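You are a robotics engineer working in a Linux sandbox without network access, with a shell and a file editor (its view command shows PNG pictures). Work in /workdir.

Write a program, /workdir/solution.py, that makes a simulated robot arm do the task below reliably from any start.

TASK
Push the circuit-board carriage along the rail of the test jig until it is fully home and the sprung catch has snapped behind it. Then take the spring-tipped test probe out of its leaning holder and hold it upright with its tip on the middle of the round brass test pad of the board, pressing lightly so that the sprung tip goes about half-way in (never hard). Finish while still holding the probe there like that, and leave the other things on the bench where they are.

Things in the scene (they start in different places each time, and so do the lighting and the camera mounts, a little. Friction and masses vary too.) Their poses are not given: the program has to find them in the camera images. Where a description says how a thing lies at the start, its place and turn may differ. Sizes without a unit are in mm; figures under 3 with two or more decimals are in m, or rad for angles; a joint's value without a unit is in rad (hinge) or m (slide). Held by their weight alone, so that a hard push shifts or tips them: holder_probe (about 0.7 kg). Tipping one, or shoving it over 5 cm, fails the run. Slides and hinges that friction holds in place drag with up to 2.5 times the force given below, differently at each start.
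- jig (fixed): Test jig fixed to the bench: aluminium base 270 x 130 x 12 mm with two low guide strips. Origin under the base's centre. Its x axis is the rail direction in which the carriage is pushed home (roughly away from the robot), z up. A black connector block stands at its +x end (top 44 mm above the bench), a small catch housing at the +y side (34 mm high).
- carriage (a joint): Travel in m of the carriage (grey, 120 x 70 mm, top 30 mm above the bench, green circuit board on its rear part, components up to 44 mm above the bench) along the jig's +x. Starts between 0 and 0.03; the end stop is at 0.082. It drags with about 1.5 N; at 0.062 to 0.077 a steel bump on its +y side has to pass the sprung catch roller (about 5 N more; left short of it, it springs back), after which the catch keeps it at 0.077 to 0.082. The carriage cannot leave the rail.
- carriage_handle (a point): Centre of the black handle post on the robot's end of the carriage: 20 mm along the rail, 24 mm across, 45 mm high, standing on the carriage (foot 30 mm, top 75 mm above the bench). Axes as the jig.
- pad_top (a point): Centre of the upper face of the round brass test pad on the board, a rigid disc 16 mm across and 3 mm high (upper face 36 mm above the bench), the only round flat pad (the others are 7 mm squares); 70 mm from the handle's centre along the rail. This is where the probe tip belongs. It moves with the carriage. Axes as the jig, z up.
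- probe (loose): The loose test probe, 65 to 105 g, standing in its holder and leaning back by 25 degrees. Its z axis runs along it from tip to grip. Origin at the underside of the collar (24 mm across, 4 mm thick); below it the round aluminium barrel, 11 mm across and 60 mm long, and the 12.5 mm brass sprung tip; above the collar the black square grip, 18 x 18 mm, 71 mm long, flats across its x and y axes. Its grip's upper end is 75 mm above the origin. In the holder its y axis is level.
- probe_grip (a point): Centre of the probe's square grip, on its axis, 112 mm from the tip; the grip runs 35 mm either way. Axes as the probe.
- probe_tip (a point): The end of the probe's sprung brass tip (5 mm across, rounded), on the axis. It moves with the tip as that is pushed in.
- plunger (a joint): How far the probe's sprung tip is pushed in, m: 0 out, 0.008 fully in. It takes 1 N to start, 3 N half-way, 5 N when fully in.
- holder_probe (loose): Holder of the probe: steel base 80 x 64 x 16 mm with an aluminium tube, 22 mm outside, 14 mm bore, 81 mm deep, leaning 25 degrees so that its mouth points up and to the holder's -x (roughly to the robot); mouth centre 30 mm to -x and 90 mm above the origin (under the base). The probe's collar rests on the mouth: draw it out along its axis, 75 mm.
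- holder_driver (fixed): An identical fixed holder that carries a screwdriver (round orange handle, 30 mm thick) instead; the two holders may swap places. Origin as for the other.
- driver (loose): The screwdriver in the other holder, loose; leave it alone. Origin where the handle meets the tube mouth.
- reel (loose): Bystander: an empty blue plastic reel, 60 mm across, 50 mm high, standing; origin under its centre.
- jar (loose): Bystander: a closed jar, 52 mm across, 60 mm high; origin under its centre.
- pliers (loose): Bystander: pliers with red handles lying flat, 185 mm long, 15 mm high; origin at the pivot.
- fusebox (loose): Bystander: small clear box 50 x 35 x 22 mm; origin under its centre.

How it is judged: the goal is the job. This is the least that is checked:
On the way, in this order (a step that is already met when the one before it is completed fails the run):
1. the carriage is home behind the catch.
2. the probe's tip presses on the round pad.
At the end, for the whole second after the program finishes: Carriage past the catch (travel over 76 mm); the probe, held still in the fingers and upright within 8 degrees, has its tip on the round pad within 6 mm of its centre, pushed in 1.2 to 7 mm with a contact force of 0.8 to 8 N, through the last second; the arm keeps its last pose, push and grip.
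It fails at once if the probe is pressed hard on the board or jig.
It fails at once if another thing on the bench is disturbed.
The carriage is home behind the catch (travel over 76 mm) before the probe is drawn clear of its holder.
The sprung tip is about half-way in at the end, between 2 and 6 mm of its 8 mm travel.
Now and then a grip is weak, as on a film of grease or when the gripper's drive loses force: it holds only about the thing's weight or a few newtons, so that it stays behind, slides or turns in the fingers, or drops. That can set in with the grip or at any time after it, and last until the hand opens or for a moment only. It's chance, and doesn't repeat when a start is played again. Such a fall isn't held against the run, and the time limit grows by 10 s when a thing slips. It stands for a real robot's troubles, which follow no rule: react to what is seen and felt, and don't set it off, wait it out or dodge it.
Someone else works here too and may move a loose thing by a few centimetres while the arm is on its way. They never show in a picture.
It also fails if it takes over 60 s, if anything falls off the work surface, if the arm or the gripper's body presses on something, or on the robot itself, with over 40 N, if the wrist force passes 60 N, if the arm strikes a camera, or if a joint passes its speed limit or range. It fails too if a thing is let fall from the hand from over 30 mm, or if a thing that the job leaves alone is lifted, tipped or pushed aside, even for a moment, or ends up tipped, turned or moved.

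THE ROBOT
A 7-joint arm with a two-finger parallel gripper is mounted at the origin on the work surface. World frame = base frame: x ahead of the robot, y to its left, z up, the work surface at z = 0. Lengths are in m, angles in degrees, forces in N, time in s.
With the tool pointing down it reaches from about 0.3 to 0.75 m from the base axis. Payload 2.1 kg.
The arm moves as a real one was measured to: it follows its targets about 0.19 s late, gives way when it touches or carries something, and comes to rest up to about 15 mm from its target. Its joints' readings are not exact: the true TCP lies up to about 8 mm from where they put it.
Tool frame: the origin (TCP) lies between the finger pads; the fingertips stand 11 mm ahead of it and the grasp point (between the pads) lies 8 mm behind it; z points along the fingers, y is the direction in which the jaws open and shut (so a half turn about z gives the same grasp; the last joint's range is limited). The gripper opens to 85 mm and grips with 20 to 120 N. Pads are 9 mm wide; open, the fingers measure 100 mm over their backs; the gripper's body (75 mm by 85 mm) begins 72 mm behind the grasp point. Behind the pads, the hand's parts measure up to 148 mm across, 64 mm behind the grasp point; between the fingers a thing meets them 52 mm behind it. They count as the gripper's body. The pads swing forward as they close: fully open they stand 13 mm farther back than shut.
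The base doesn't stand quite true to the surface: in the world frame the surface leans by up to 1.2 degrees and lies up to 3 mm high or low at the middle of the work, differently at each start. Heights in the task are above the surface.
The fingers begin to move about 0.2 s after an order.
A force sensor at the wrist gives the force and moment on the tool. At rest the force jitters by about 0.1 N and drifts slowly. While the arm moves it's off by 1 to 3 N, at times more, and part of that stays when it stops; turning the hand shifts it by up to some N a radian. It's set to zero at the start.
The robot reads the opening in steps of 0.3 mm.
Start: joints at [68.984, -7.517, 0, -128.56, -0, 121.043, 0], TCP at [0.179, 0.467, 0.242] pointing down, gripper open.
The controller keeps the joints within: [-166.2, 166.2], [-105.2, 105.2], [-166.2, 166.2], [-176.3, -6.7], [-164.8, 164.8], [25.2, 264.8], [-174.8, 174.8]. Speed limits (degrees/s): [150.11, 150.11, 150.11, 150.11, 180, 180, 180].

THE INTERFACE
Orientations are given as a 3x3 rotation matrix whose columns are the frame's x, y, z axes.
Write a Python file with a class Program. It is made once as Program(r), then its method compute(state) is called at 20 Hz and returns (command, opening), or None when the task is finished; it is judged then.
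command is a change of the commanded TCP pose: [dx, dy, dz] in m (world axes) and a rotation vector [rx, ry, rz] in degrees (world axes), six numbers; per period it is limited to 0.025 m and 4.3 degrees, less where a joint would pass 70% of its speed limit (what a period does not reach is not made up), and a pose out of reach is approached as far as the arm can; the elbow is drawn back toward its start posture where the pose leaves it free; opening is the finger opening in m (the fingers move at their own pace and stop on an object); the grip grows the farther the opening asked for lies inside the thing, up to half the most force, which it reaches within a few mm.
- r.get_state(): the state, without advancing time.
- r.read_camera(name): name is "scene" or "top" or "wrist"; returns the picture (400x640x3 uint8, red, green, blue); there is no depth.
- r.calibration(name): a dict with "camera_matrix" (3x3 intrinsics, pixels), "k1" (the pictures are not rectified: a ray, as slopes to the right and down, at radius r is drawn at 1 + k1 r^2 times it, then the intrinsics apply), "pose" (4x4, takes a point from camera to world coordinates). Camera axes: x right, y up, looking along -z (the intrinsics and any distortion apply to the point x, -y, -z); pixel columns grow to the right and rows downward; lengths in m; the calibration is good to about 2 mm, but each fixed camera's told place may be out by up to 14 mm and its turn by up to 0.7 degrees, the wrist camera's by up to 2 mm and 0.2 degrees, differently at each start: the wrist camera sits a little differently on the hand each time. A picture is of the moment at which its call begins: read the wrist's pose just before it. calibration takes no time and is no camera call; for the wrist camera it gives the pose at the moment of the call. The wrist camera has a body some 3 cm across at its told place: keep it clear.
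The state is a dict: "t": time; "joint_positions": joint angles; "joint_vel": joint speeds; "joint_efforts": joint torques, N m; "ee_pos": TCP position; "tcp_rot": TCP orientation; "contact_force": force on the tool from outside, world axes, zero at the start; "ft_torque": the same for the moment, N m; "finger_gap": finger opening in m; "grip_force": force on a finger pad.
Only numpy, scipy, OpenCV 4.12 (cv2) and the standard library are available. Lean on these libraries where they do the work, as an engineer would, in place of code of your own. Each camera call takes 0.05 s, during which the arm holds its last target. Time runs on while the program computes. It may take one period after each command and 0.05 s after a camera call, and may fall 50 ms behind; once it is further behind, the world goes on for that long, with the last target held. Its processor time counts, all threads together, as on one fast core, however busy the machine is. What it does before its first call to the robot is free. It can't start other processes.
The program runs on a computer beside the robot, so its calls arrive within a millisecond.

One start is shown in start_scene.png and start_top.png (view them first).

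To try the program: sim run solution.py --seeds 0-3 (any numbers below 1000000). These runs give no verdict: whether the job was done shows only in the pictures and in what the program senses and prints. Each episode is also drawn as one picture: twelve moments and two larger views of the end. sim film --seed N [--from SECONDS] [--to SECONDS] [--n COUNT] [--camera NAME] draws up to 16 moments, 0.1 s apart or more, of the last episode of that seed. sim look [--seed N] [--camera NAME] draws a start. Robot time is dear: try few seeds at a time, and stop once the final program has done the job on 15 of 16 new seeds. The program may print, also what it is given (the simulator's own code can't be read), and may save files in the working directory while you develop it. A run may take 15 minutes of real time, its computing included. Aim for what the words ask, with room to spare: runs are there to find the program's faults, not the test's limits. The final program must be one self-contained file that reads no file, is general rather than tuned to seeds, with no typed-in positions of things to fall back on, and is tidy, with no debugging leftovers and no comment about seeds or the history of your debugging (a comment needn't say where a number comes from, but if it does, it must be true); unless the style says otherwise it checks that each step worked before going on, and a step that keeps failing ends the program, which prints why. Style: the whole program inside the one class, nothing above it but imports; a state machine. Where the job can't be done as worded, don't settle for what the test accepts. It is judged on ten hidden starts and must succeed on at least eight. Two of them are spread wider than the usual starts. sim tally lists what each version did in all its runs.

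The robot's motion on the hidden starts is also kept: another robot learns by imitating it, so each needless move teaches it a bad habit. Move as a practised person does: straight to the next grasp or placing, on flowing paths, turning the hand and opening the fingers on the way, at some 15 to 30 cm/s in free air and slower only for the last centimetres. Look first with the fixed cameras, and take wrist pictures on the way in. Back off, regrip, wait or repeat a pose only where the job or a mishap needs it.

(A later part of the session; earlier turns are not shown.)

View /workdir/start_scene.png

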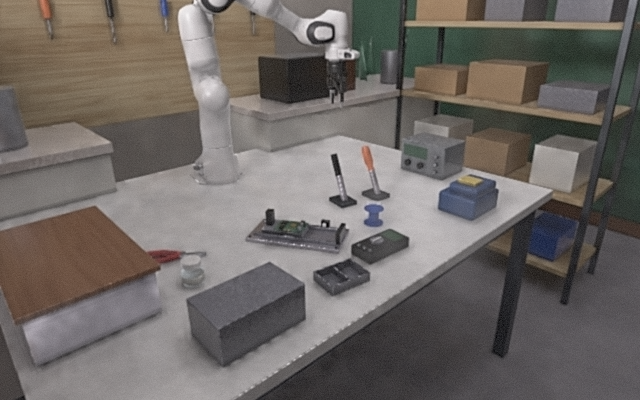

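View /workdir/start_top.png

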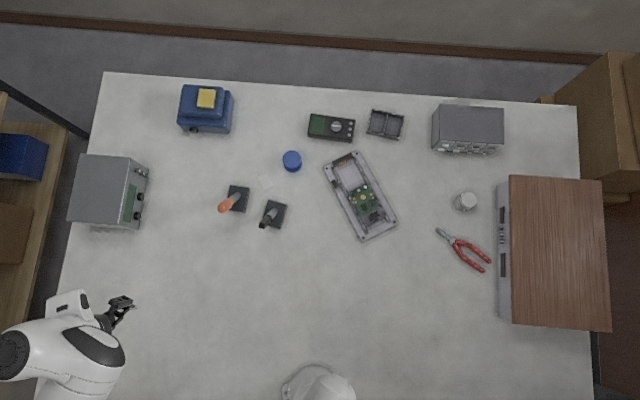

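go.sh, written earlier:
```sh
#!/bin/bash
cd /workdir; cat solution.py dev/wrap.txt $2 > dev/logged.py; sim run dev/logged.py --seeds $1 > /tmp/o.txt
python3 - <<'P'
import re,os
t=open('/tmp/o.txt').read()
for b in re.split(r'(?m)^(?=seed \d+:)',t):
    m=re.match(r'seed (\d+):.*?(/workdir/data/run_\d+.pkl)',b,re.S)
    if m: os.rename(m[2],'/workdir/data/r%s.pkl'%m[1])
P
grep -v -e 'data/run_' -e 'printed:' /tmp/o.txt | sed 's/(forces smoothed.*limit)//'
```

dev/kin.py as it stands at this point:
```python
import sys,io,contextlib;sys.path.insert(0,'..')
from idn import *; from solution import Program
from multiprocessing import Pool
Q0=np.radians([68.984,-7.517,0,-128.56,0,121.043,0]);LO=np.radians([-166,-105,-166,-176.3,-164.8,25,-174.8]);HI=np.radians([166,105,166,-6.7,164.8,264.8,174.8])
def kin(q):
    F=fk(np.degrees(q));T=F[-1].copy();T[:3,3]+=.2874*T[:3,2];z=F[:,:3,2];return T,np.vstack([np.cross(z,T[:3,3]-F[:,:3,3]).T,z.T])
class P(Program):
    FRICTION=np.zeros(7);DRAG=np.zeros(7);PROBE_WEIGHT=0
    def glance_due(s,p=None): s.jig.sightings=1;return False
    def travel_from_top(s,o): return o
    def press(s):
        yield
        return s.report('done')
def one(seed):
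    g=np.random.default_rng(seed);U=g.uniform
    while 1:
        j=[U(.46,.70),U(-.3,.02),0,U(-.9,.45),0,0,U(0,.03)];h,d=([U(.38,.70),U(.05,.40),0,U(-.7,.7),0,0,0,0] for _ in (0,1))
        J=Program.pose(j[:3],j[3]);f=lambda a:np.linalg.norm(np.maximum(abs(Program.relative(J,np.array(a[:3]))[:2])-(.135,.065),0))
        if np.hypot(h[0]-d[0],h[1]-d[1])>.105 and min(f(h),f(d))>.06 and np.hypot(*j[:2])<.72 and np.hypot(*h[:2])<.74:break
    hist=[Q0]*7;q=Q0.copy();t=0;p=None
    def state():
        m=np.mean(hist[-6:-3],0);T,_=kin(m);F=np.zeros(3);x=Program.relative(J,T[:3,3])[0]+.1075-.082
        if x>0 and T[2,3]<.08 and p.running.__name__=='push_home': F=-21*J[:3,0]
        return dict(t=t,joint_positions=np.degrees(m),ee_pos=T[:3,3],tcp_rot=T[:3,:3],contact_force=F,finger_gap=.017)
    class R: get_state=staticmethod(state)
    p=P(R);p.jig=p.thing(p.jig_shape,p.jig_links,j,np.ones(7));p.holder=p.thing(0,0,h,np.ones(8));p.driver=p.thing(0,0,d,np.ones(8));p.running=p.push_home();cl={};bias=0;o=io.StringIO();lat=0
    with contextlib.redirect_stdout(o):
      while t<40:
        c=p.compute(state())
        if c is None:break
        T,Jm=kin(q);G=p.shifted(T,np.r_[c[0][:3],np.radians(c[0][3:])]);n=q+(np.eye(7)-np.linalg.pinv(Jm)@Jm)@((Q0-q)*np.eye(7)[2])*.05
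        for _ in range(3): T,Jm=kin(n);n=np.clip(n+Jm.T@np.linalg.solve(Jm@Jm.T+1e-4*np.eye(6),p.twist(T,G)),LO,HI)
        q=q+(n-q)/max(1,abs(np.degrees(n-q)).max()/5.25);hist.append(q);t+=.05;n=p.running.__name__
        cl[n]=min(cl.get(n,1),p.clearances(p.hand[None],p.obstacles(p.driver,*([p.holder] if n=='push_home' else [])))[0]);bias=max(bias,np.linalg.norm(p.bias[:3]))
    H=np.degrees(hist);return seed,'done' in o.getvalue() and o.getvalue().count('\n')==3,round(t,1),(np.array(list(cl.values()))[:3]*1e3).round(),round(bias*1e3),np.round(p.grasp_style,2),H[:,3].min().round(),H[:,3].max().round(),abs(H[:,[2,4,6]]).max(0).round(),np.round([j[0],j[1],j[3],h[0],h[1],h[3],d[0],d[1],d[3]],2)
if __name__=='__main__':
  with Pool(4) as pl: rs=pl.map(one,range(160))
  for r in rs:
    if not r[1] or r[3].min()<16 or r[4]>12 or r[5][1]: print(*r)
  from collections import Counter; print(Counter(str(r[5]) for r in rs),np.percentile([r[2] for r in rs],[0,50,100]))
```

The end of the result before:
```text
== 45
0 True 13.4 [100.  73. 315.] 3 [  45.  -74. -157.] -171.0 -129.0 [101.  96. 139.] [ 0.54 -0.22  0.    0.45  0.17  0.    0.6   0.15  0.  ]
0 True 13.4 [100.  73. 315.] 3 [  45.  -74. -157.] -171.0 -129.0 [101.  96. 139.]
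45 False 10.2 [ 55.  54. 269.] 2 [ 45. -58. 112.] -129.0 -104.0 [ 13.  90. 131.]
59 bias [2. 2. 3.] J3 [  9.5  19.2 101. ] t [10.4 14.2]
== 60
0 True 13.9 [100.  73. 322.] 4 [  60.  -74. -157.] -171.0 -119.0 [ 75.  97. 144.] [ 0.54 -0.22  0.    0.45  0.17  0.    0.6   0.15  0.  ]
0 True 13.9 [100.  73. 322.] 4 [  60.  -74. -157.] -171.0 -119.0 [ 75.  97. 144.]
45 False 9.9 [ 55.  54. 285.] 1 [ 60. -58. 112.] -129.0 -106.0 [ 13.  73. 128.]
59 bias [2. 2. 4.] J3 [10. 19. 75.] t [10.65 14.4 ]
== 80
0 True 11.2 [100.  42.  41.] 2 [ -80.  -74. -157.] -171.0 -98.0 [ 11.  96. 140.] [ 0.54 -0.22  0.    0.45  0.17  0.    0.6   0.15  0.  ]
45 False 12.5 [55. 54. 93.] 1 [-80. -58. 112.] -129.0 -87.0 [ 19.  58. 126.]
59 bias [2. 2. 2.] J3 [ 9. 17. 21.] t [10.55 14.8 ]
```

```bash
cd /workdir/dev && sed -i -E "s/turns = \(-[0-9]+, [0-9]+\) if abs/turns = (-60, -80, 60) if abs/" ../solution.py; OMP_NUM_THREADS=1 python3 kin2.py; sed 's/^    H=np.degrees(hist);/    print(o.getvalue());H=np.degrees(hist);/' kin2.py > k3.py; python3 -c "import k3;k3.one(45)"; OMP_NUM_THREADS=1 python3 kin.py | cut -c1-130 | awk '/False/||/Counter/'; cd ..; dev/go.sh 24 dev/h1.txt
```

```text
0 True 11.2 [100.  42.  41.] 2 [ -80.  -74. -157.] -171.0 -98.0 [ 11.  96. 140.] [ 0.54 -0.22  0.    0.45  0.17  0.    0.6   0.15  0.  ]
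45 False 12.5 [55. 54. 93.] 1 [-80. -58. 112.] -129.0 -87.0 [ 19.  58. 126.]
59 bias [2. 2. 2.] J3 [ 9.5 19.  22. ] t [10.65 14.4 ]
  5.5 s: the probe is picked up
  6.2 s: the pad is not where it was expected
 12.5 s: done

Counter({'[0.03 0.   0.  ]': 132, '[0.03 0.   0.1 ]': 10, '[0.03 0.   0.21]': 6, '[0.03 0.   0.35]': 5, '[0.04 0.   0.  ]': 5, '[0
seed 24: ran (31.63 s, 0.48 s of it while the program computed)
  peaks : {'wrist_N': 17.53, 'joint_speed': 0.45}
      6.0 s: the carriage is at its end stop
      take [ 0.  0. 23.] [ 0.  0. -1.] [0.031 0.    0.   ] 0 J [  43.   -4.   -7. -160.   34.  181.  -36.]
     10.2 s: the probe is gripped
     12.5 s: the probe has slipped out of the fingers
      take [-36.1   0.   13.7] [ 0.96  0.   -0.28] [0.031 0.    0.   ] 0 J [  18.    5.   -5. -157.  110.  175.   60.]
     20.9 s: the probe is picked up
     30.3 s: done: tip 3.7 mm in, 2.8 N, 0.9 mm from the pad's centre, lean 0.2 deg, carriage at 80 mm | vision 3.1 [-0.8 -0.5 -0.2  1.3 19.8  7.1]
seed 24 drawn, picture: /workdir/pics/film_59_24.png
1 run
```

View /workdir/pics/film_59_24.png

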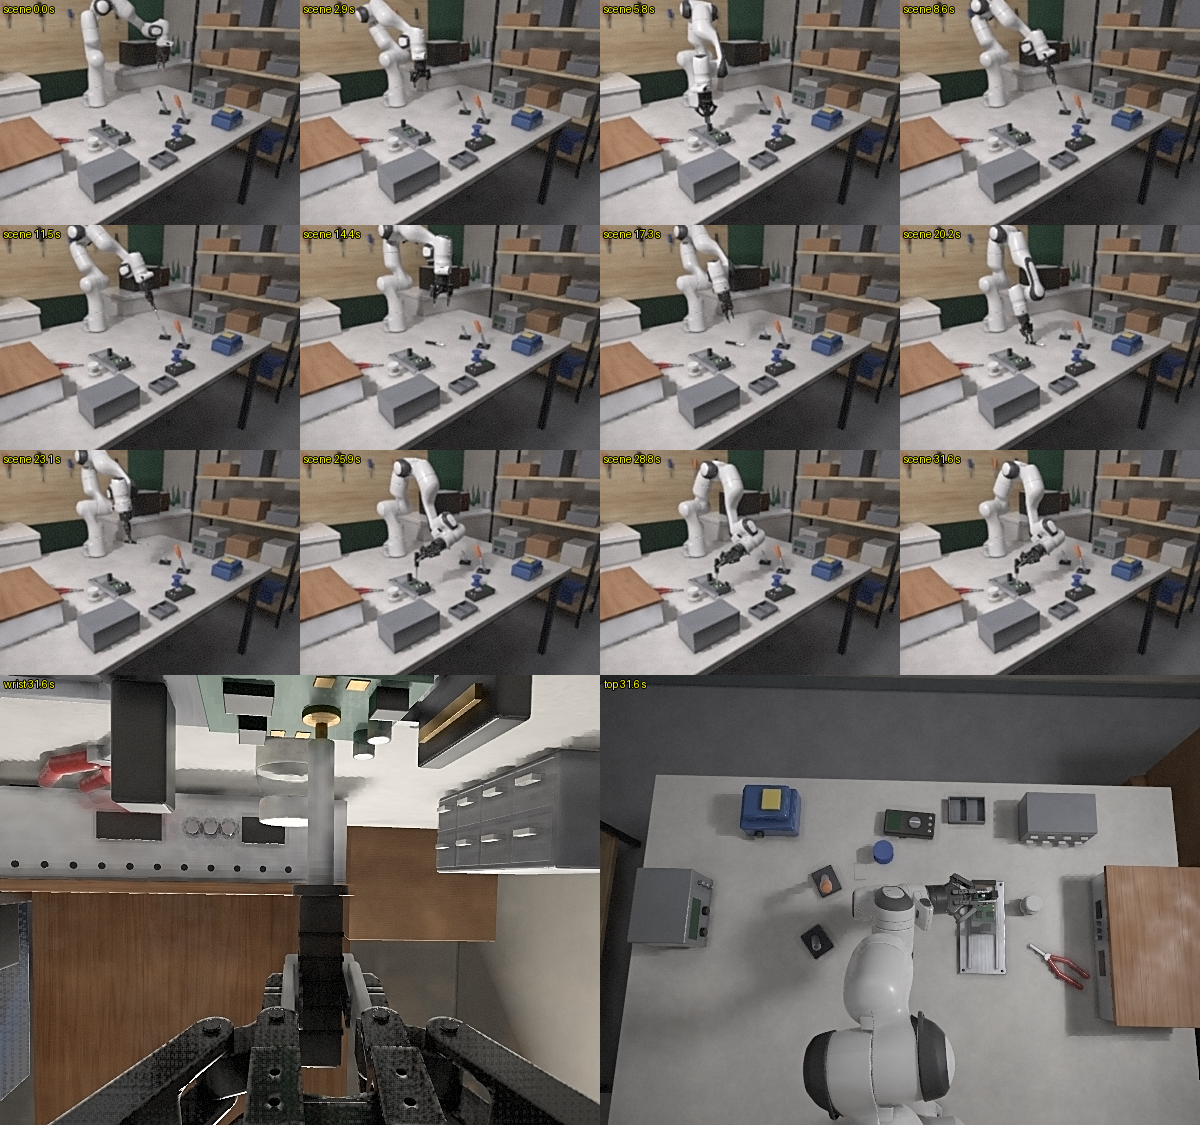

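```bash
cd /workdir && sim run solution.py --seeds 100-103
```

```text
seed 100: ran (18.76 s, 0.31 s of it while the program computed)
  peaks (forces smoothed over 0.04 s; joint_speed as a share of its limit): {'wrist_N': 18.31, 'joint_speed': 0.3}
  printed:
      5.6 s: the carriage is at its end stop
     10.1 s: the probe is gripped
     17.5 s: done: tip 3.8 mm in, 2.8 N, 0.1 mm from the pad's centre, lean 0.0 deg, carriage at 81 mm
seed 101: ran (21.1 s, 0.3 s of it while the program computed)
  peaks (forces smoothed over 0.04 s; joint_speed as a share of its limit): {'wrist_N': 16.46, 'joint_speed': 0.36}
  printed:
      6.6 s: the carriage is at its end stop
     10.9 s: the probe is gripped
     19.8 s: done: tip 3.5 mm in, 2.6 N, 0.2 mm from the pad's centre, lean 0.0 deg, carriage at 81 mm
seed 102: ran (17.55 s, 0.3 s of it while the program computed)
  peaks (forces smoothed over 0.04 s; joint_speed as a share of its limit): {'wrist_N': 18.87, 'joint_speed': 0.33}
  printed:
      5.7 s: the carriage is at its end stop
      9.5 s: the probe is gripped
     16.2 s: done: tip 3.5 mm in, 2.8 N, 1.4 mm from the pad's centre, lean 0.1 deg, carriage at 81 mm
seed 103: ran (20.3 s, 0.3 s of it while the program computed)
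  peaks (forces smoothed over 0.04 s; joint_speed as a share of its limit): {'wrist_N': 16.01, 'joint_speed': 0.63}
  printed:
      6.3 s: the carriage is at its end stop
     11.4 s: the probe is gripped
     19.0 s: done: tip 3.8 mm in, 2.9 N, 0.3 mm from the pad's centre, lean 0.0 deg, carriage at 80 mm
seed 100 drawn, picture: /workdir/pics/film_63_100.png
seed 101 drawn, picture: /workdir/pics/film_63_101.png
seed 102 drawn, picture: /workdir/pics/film_63_102.png
seed 103 drawn, picture: /workdir/pics/film_63_103.png
4 run
```

```bash
cd /workdir && cat > dev/ends.py <<'E'
import sys,glob,cv2,numpy as np,os
o=[]
for s in sys.argv[1:]:
    im=cv2.imread(max(glob.glob('/workdir/pics/film_*_%s.png'%s),key=os.path.getmtime))[675:]
    t=np.hstack([im[:,150:480],im[:,640:1160]]).copy();cv2.putText(t,s,(5,30),0,1,(0,255,255),2);o.append(t)
cv2.imwrite('/tmp/e.png',np.vstack([np.hstack(o[i:i+2]) for i in range(0,len(o),2)]))
E
python3 dev/ends.py 100 101 102 103
```

View /tmp/e.png

View /workdir/pics/film_63_103.png

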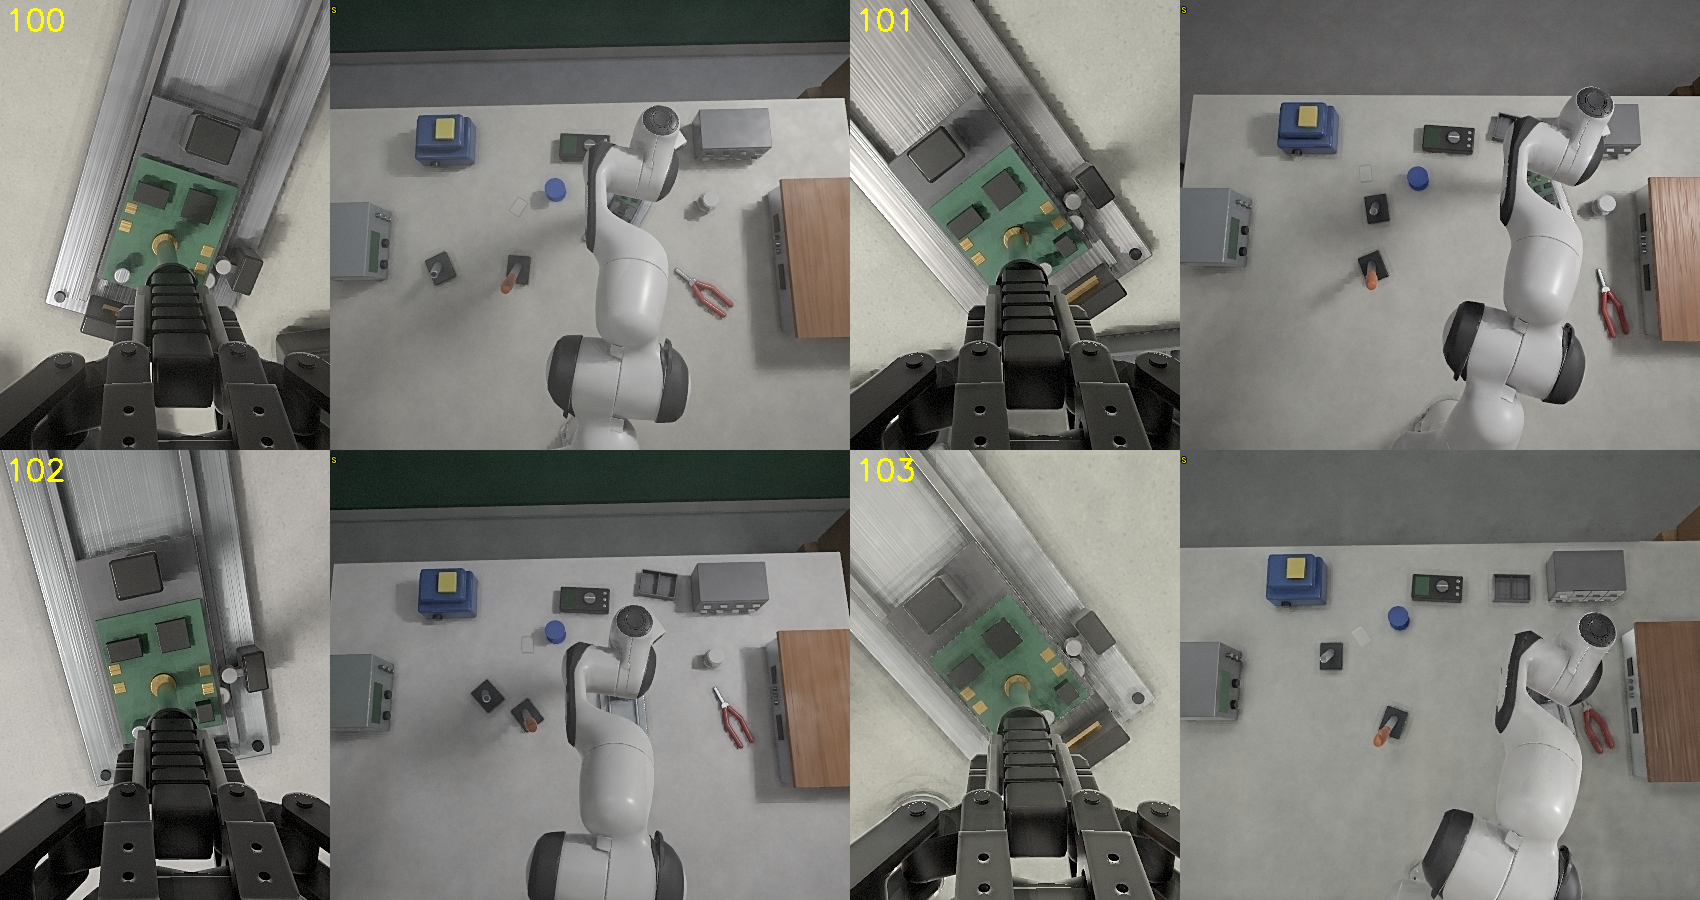

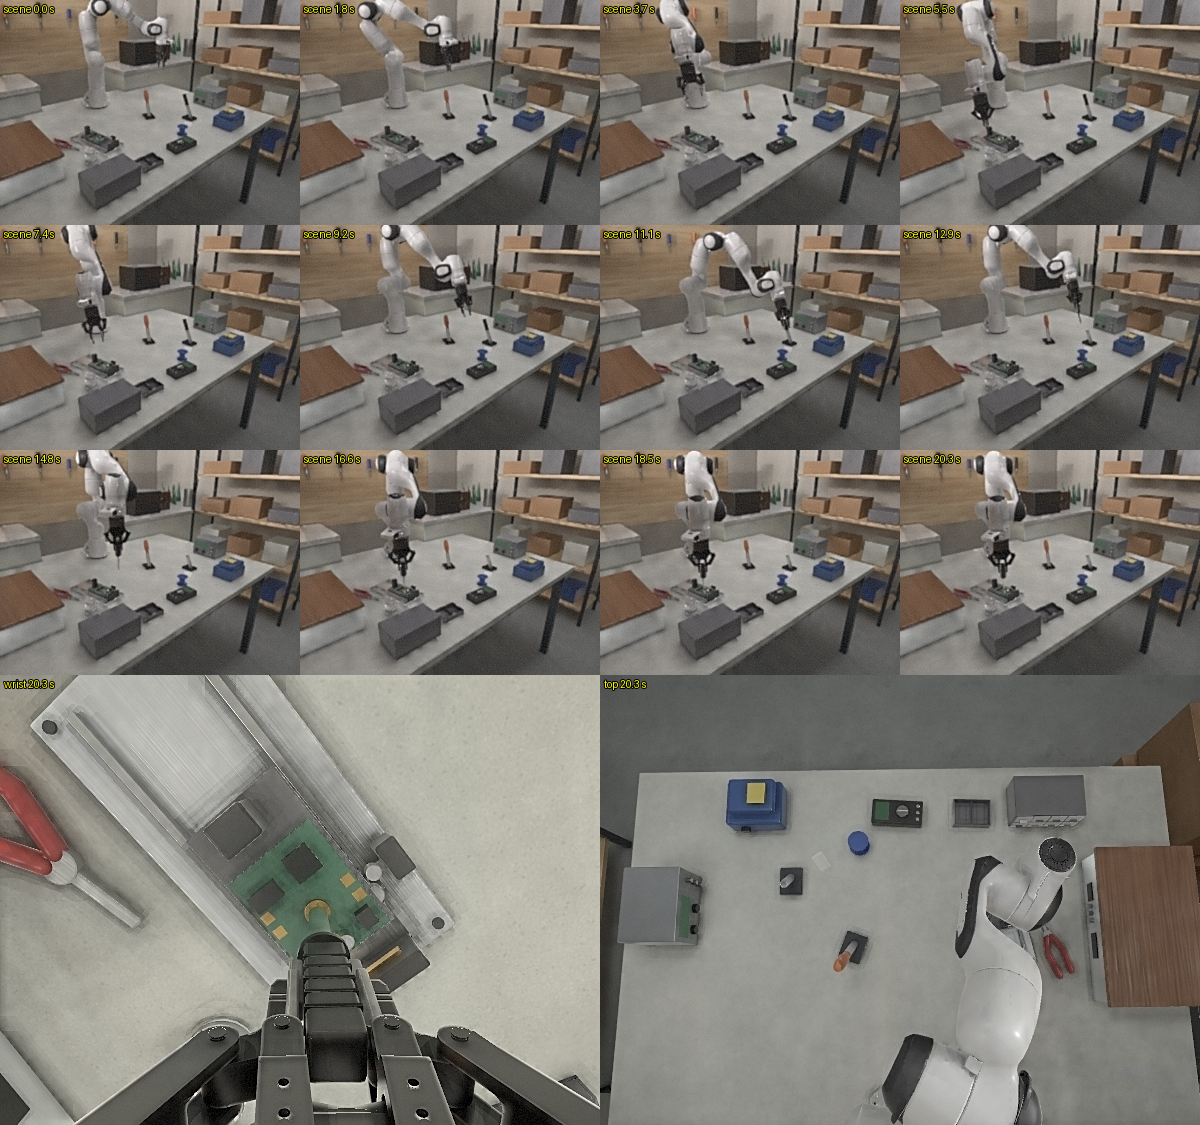

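```bash
cd /workdir && sim run solution.py --seeds 104-109 | sed 's/(forces smoothed.*limit)//' | grep -v -e printed -e drawn,; python3 dev/ends.py 104 105 106 107 108 109
```

View /tmp/e.png

```text
seed 104: ran (17.56 s, 0.31 s of it while the program computed)
  peaks : {'wrist_N': 18.98, 'joint_speed': 0.33}
      5.7 s: the carriage is at its end stop
      9.3 s: the probe is gripped
     16.3 s: done: tip 3.6 mm in, 2.8 N, 0.1 mm from the pad's centre, lean 0.0 deg, carriage at 81 mm
seed 105: ran (17.88 s, 0.28 s of it while the program computed)
  peaks : {'wrist_N': 21.0, 'joint_speed': 0.37}
      5.9 s: the carriage is at its end stop
      9.7 s: the probe is gripped
     16.6 s: done: tip 3.6 mm in, 2.9 N, 0.3 mm from the pad's centre, lean 0.0 deg, carriage at 82 mm
seed 106: ran (18.75 s, 0.3 s of it while the program computed)
  peaks : {'wrist_N': 21.67, 'joint_speed': 0.49}
      6.3 s: the carriage is at its end stop
     10.4 s: the probe is gripped
     17.4 s: done: tip 3.6 mm in, 2.8 N, 0.4 mm from the pad's centre, lean 0.0 deg, carriage at 81 mm
seed 107: ran (17.71 s, 0.31 s of it while the program computed)
  peaks : {'wrist_N': 17.38, 'joint_speed': 0.34}
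      5.6 s: the carriage is at its end stop
      9.2 s: the probe is gripped
     16.4 s: done: tip 3.6 mm in, 2.7 N, 0.1 mm from the pad's centre, lean 0.0 deg, carriage at 82 mm
seed 108: ran (19.45 s, 0.3 s of it while the program computed)
  peaks : {'wrist_N': 19.18, 'joint_speed': 0.39}
      6.2 s: the carriage is at its end stop
     10.5 s: the probe is gripped
     18.1 s: done: tip 3.7 mm in, 2.9 N, 0.1 mm from the pad's centre, lean 0.0 deg, carriage at 81 mm
seed 109: ran (18.5 s, 0.3 s of it while the program computed)
  peaks : {'wrist_N': 17.93, 'joint_speed': 0.3}
      5.8 s: the carriage is at its end stop
      9.8 s: the probe is gripped
     17.2 s: done: tip 3.5 mm in, 2.7 N, 0.1 mm from the pad's centre, lean 0.0 deg, carriage at 82 mm
6 run
```

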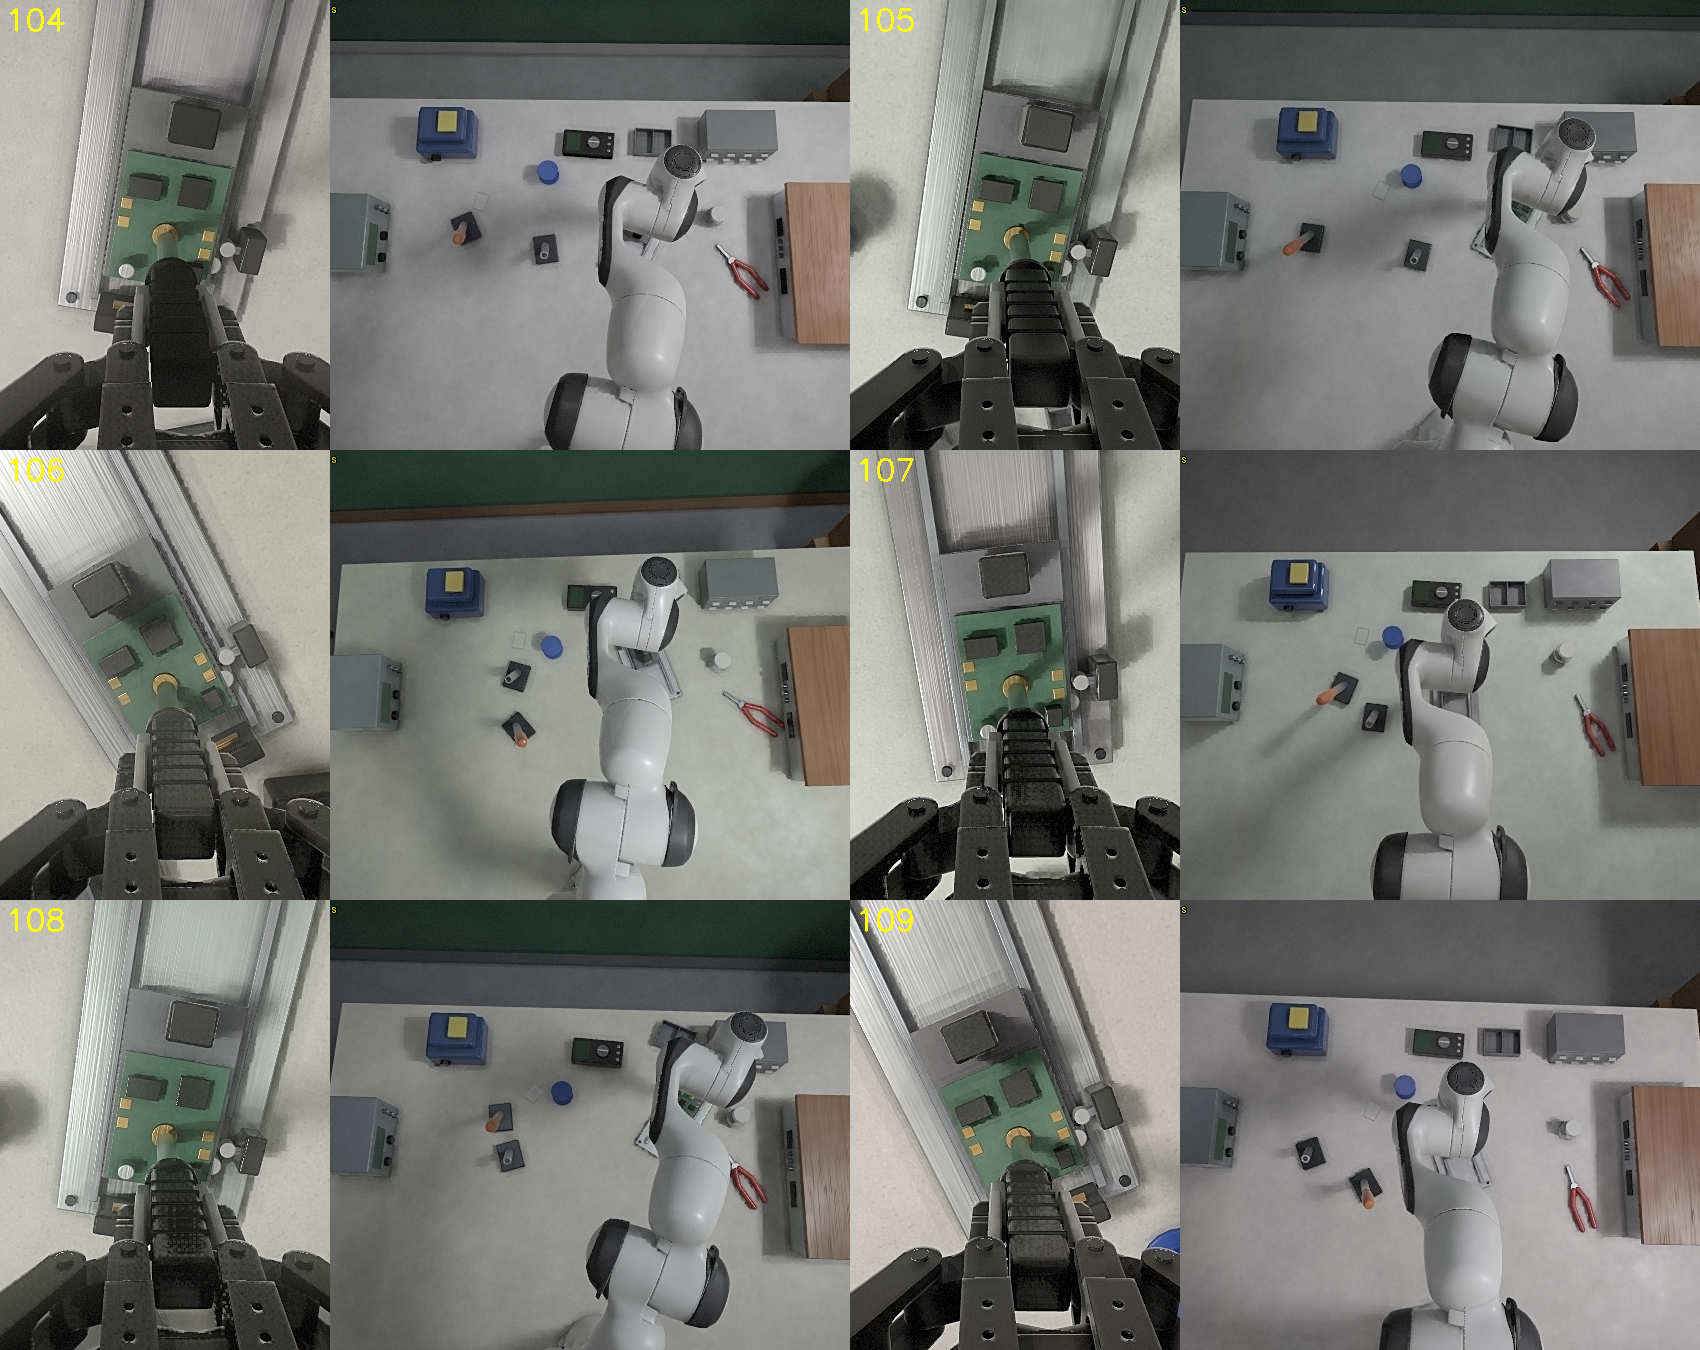

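```bash
cd /workdir && sim tally | tail -6; ls pics | grep -E '_11[0-5]\.png' || { sim run solution.py --seeds 110-115 | sed 's/(forces smoothed.*limit)//' | grep -v -e printed -e drawn,; }; python3 dev/ends.py 110 111 112 113 114 115
```

View /tmp/e.png

```text
version 18, dev/logged.py: 1 runs, on seeds 23; peak wrist force 23 N, highest fall 0 mm, largest shift of a thing to be left alone 1 mm
version 19, dev/logged.py: 1 runs, on seeds 21; peak wrist force 20 N, highest fall 0 mm, largest shift of a thing to be left alone 1 mm
version 20, dev/logged.py: 1 runs, on seeds 22; peak wrist force 20 N, highest fall 0 mm, largest shift of a thing to be left alone 1 mm
version 21, dev/logged.py: 1 runs, on seeds 24; peak wrist force 35 N, highest fall 101 mm, largest shift of a thing to be left alone 1 mm
version 22, dev/logged.py: 1 runs, on seeds 24; peak wrist force 18 N, highest fall 113 mm, largest shift of a thing to be left alone 1 mm
version 23, solution.py as it stands: 10 runs, on seeds 100-109; peak wrist force 22 N, highest fall 0 mm, largest shift of a thing to be left alone 2 mm
seed 110: ran (18.95 s, 0.3 s of it while the program computed)
  peaks : {'wrist_N': 18.84, 'joint_speed': 0.5}
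      6.7 s: the carriage is at its end stop
     10.7 s: the probe is gripped
     17.6 s: done: tip 3.6 mm in, 2.8 N, 0.3 mm from the pad's centre, lean 0.0 deg, carriage at 82 mm
seed 111: ran (18.96 s, 0.31 s of it while the program computed)
  peaks : {'wrist_N': 25.69, 'joint_speed': 0.61}
      5.8 s: the carriage is at its end stop
     10.0 s: the probe is gripped
     17.7 s: done: tip 3.6 mm in, 2.7 N, 0.1 mm from the pad's centre, lean 0.0 deg, carriage at 80 mm
seed 112: ran (22.2 s, 0.3 s of it while the program computed)
  peaks : {'wrist_N': 21.79, 'joint_speed': 0.4}
      5.9 s: the carriage is at its end stop
      9.8 s: the probe is gripped
     10.1 s: the probe slips while it is drawn
     12.8 s: the probe is gripped
     13.3 s: the probe slips while it is drawn
     13.7 s: it is too far out to be put back
     20.9 s: done: tip 3.5 mm in, 2.7 N, 0.1 mm from the pad's centre, lean 0.0 deg, carriage at 81 mm
seed 113: ran (19.02 s, 0.32 s of it while the program computed)
  peaks : {'wrist_N': 13.6, 'joint_speed': 0.44}
      6.6 s: the carriage is at its end stop
     11.1 s: the probe is gripped
     17.7 s: done: tip 3.7 mm in, 2.6 N, 0.4 mm from the pad's centre, lean 0.1 deg, carriage at 74 mm
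seed 114: ran (18.75 s, 0.3 s of it while the program computed)
  peaks : {'wrist_N': 17.16, 'joint_speed': 0.52}
      6.2 s: the carriage is at its end stop
     10.1 s: the probe is gripped
     17.4 s: done: tip 3.6 mm in, 2.8 N, 0.3 mm from the pad's centre, lean 0.0 deg, carriage at 81 mm
seed 115: ran (18.6 s, 0.3 s of it while the program computed)
  peaks : {'wrist_N': 18.11, 'joint_speed': 0.4}
      6.0 s: the carriage is at its end stop
     10.1 s: the probe is gripped
     17.3 s: done: tip 3.5 mm in, 2.7 N, 0.4 mm from the pad's centre, lean 0.0 deg, carriage at 81 mm
6 run
```

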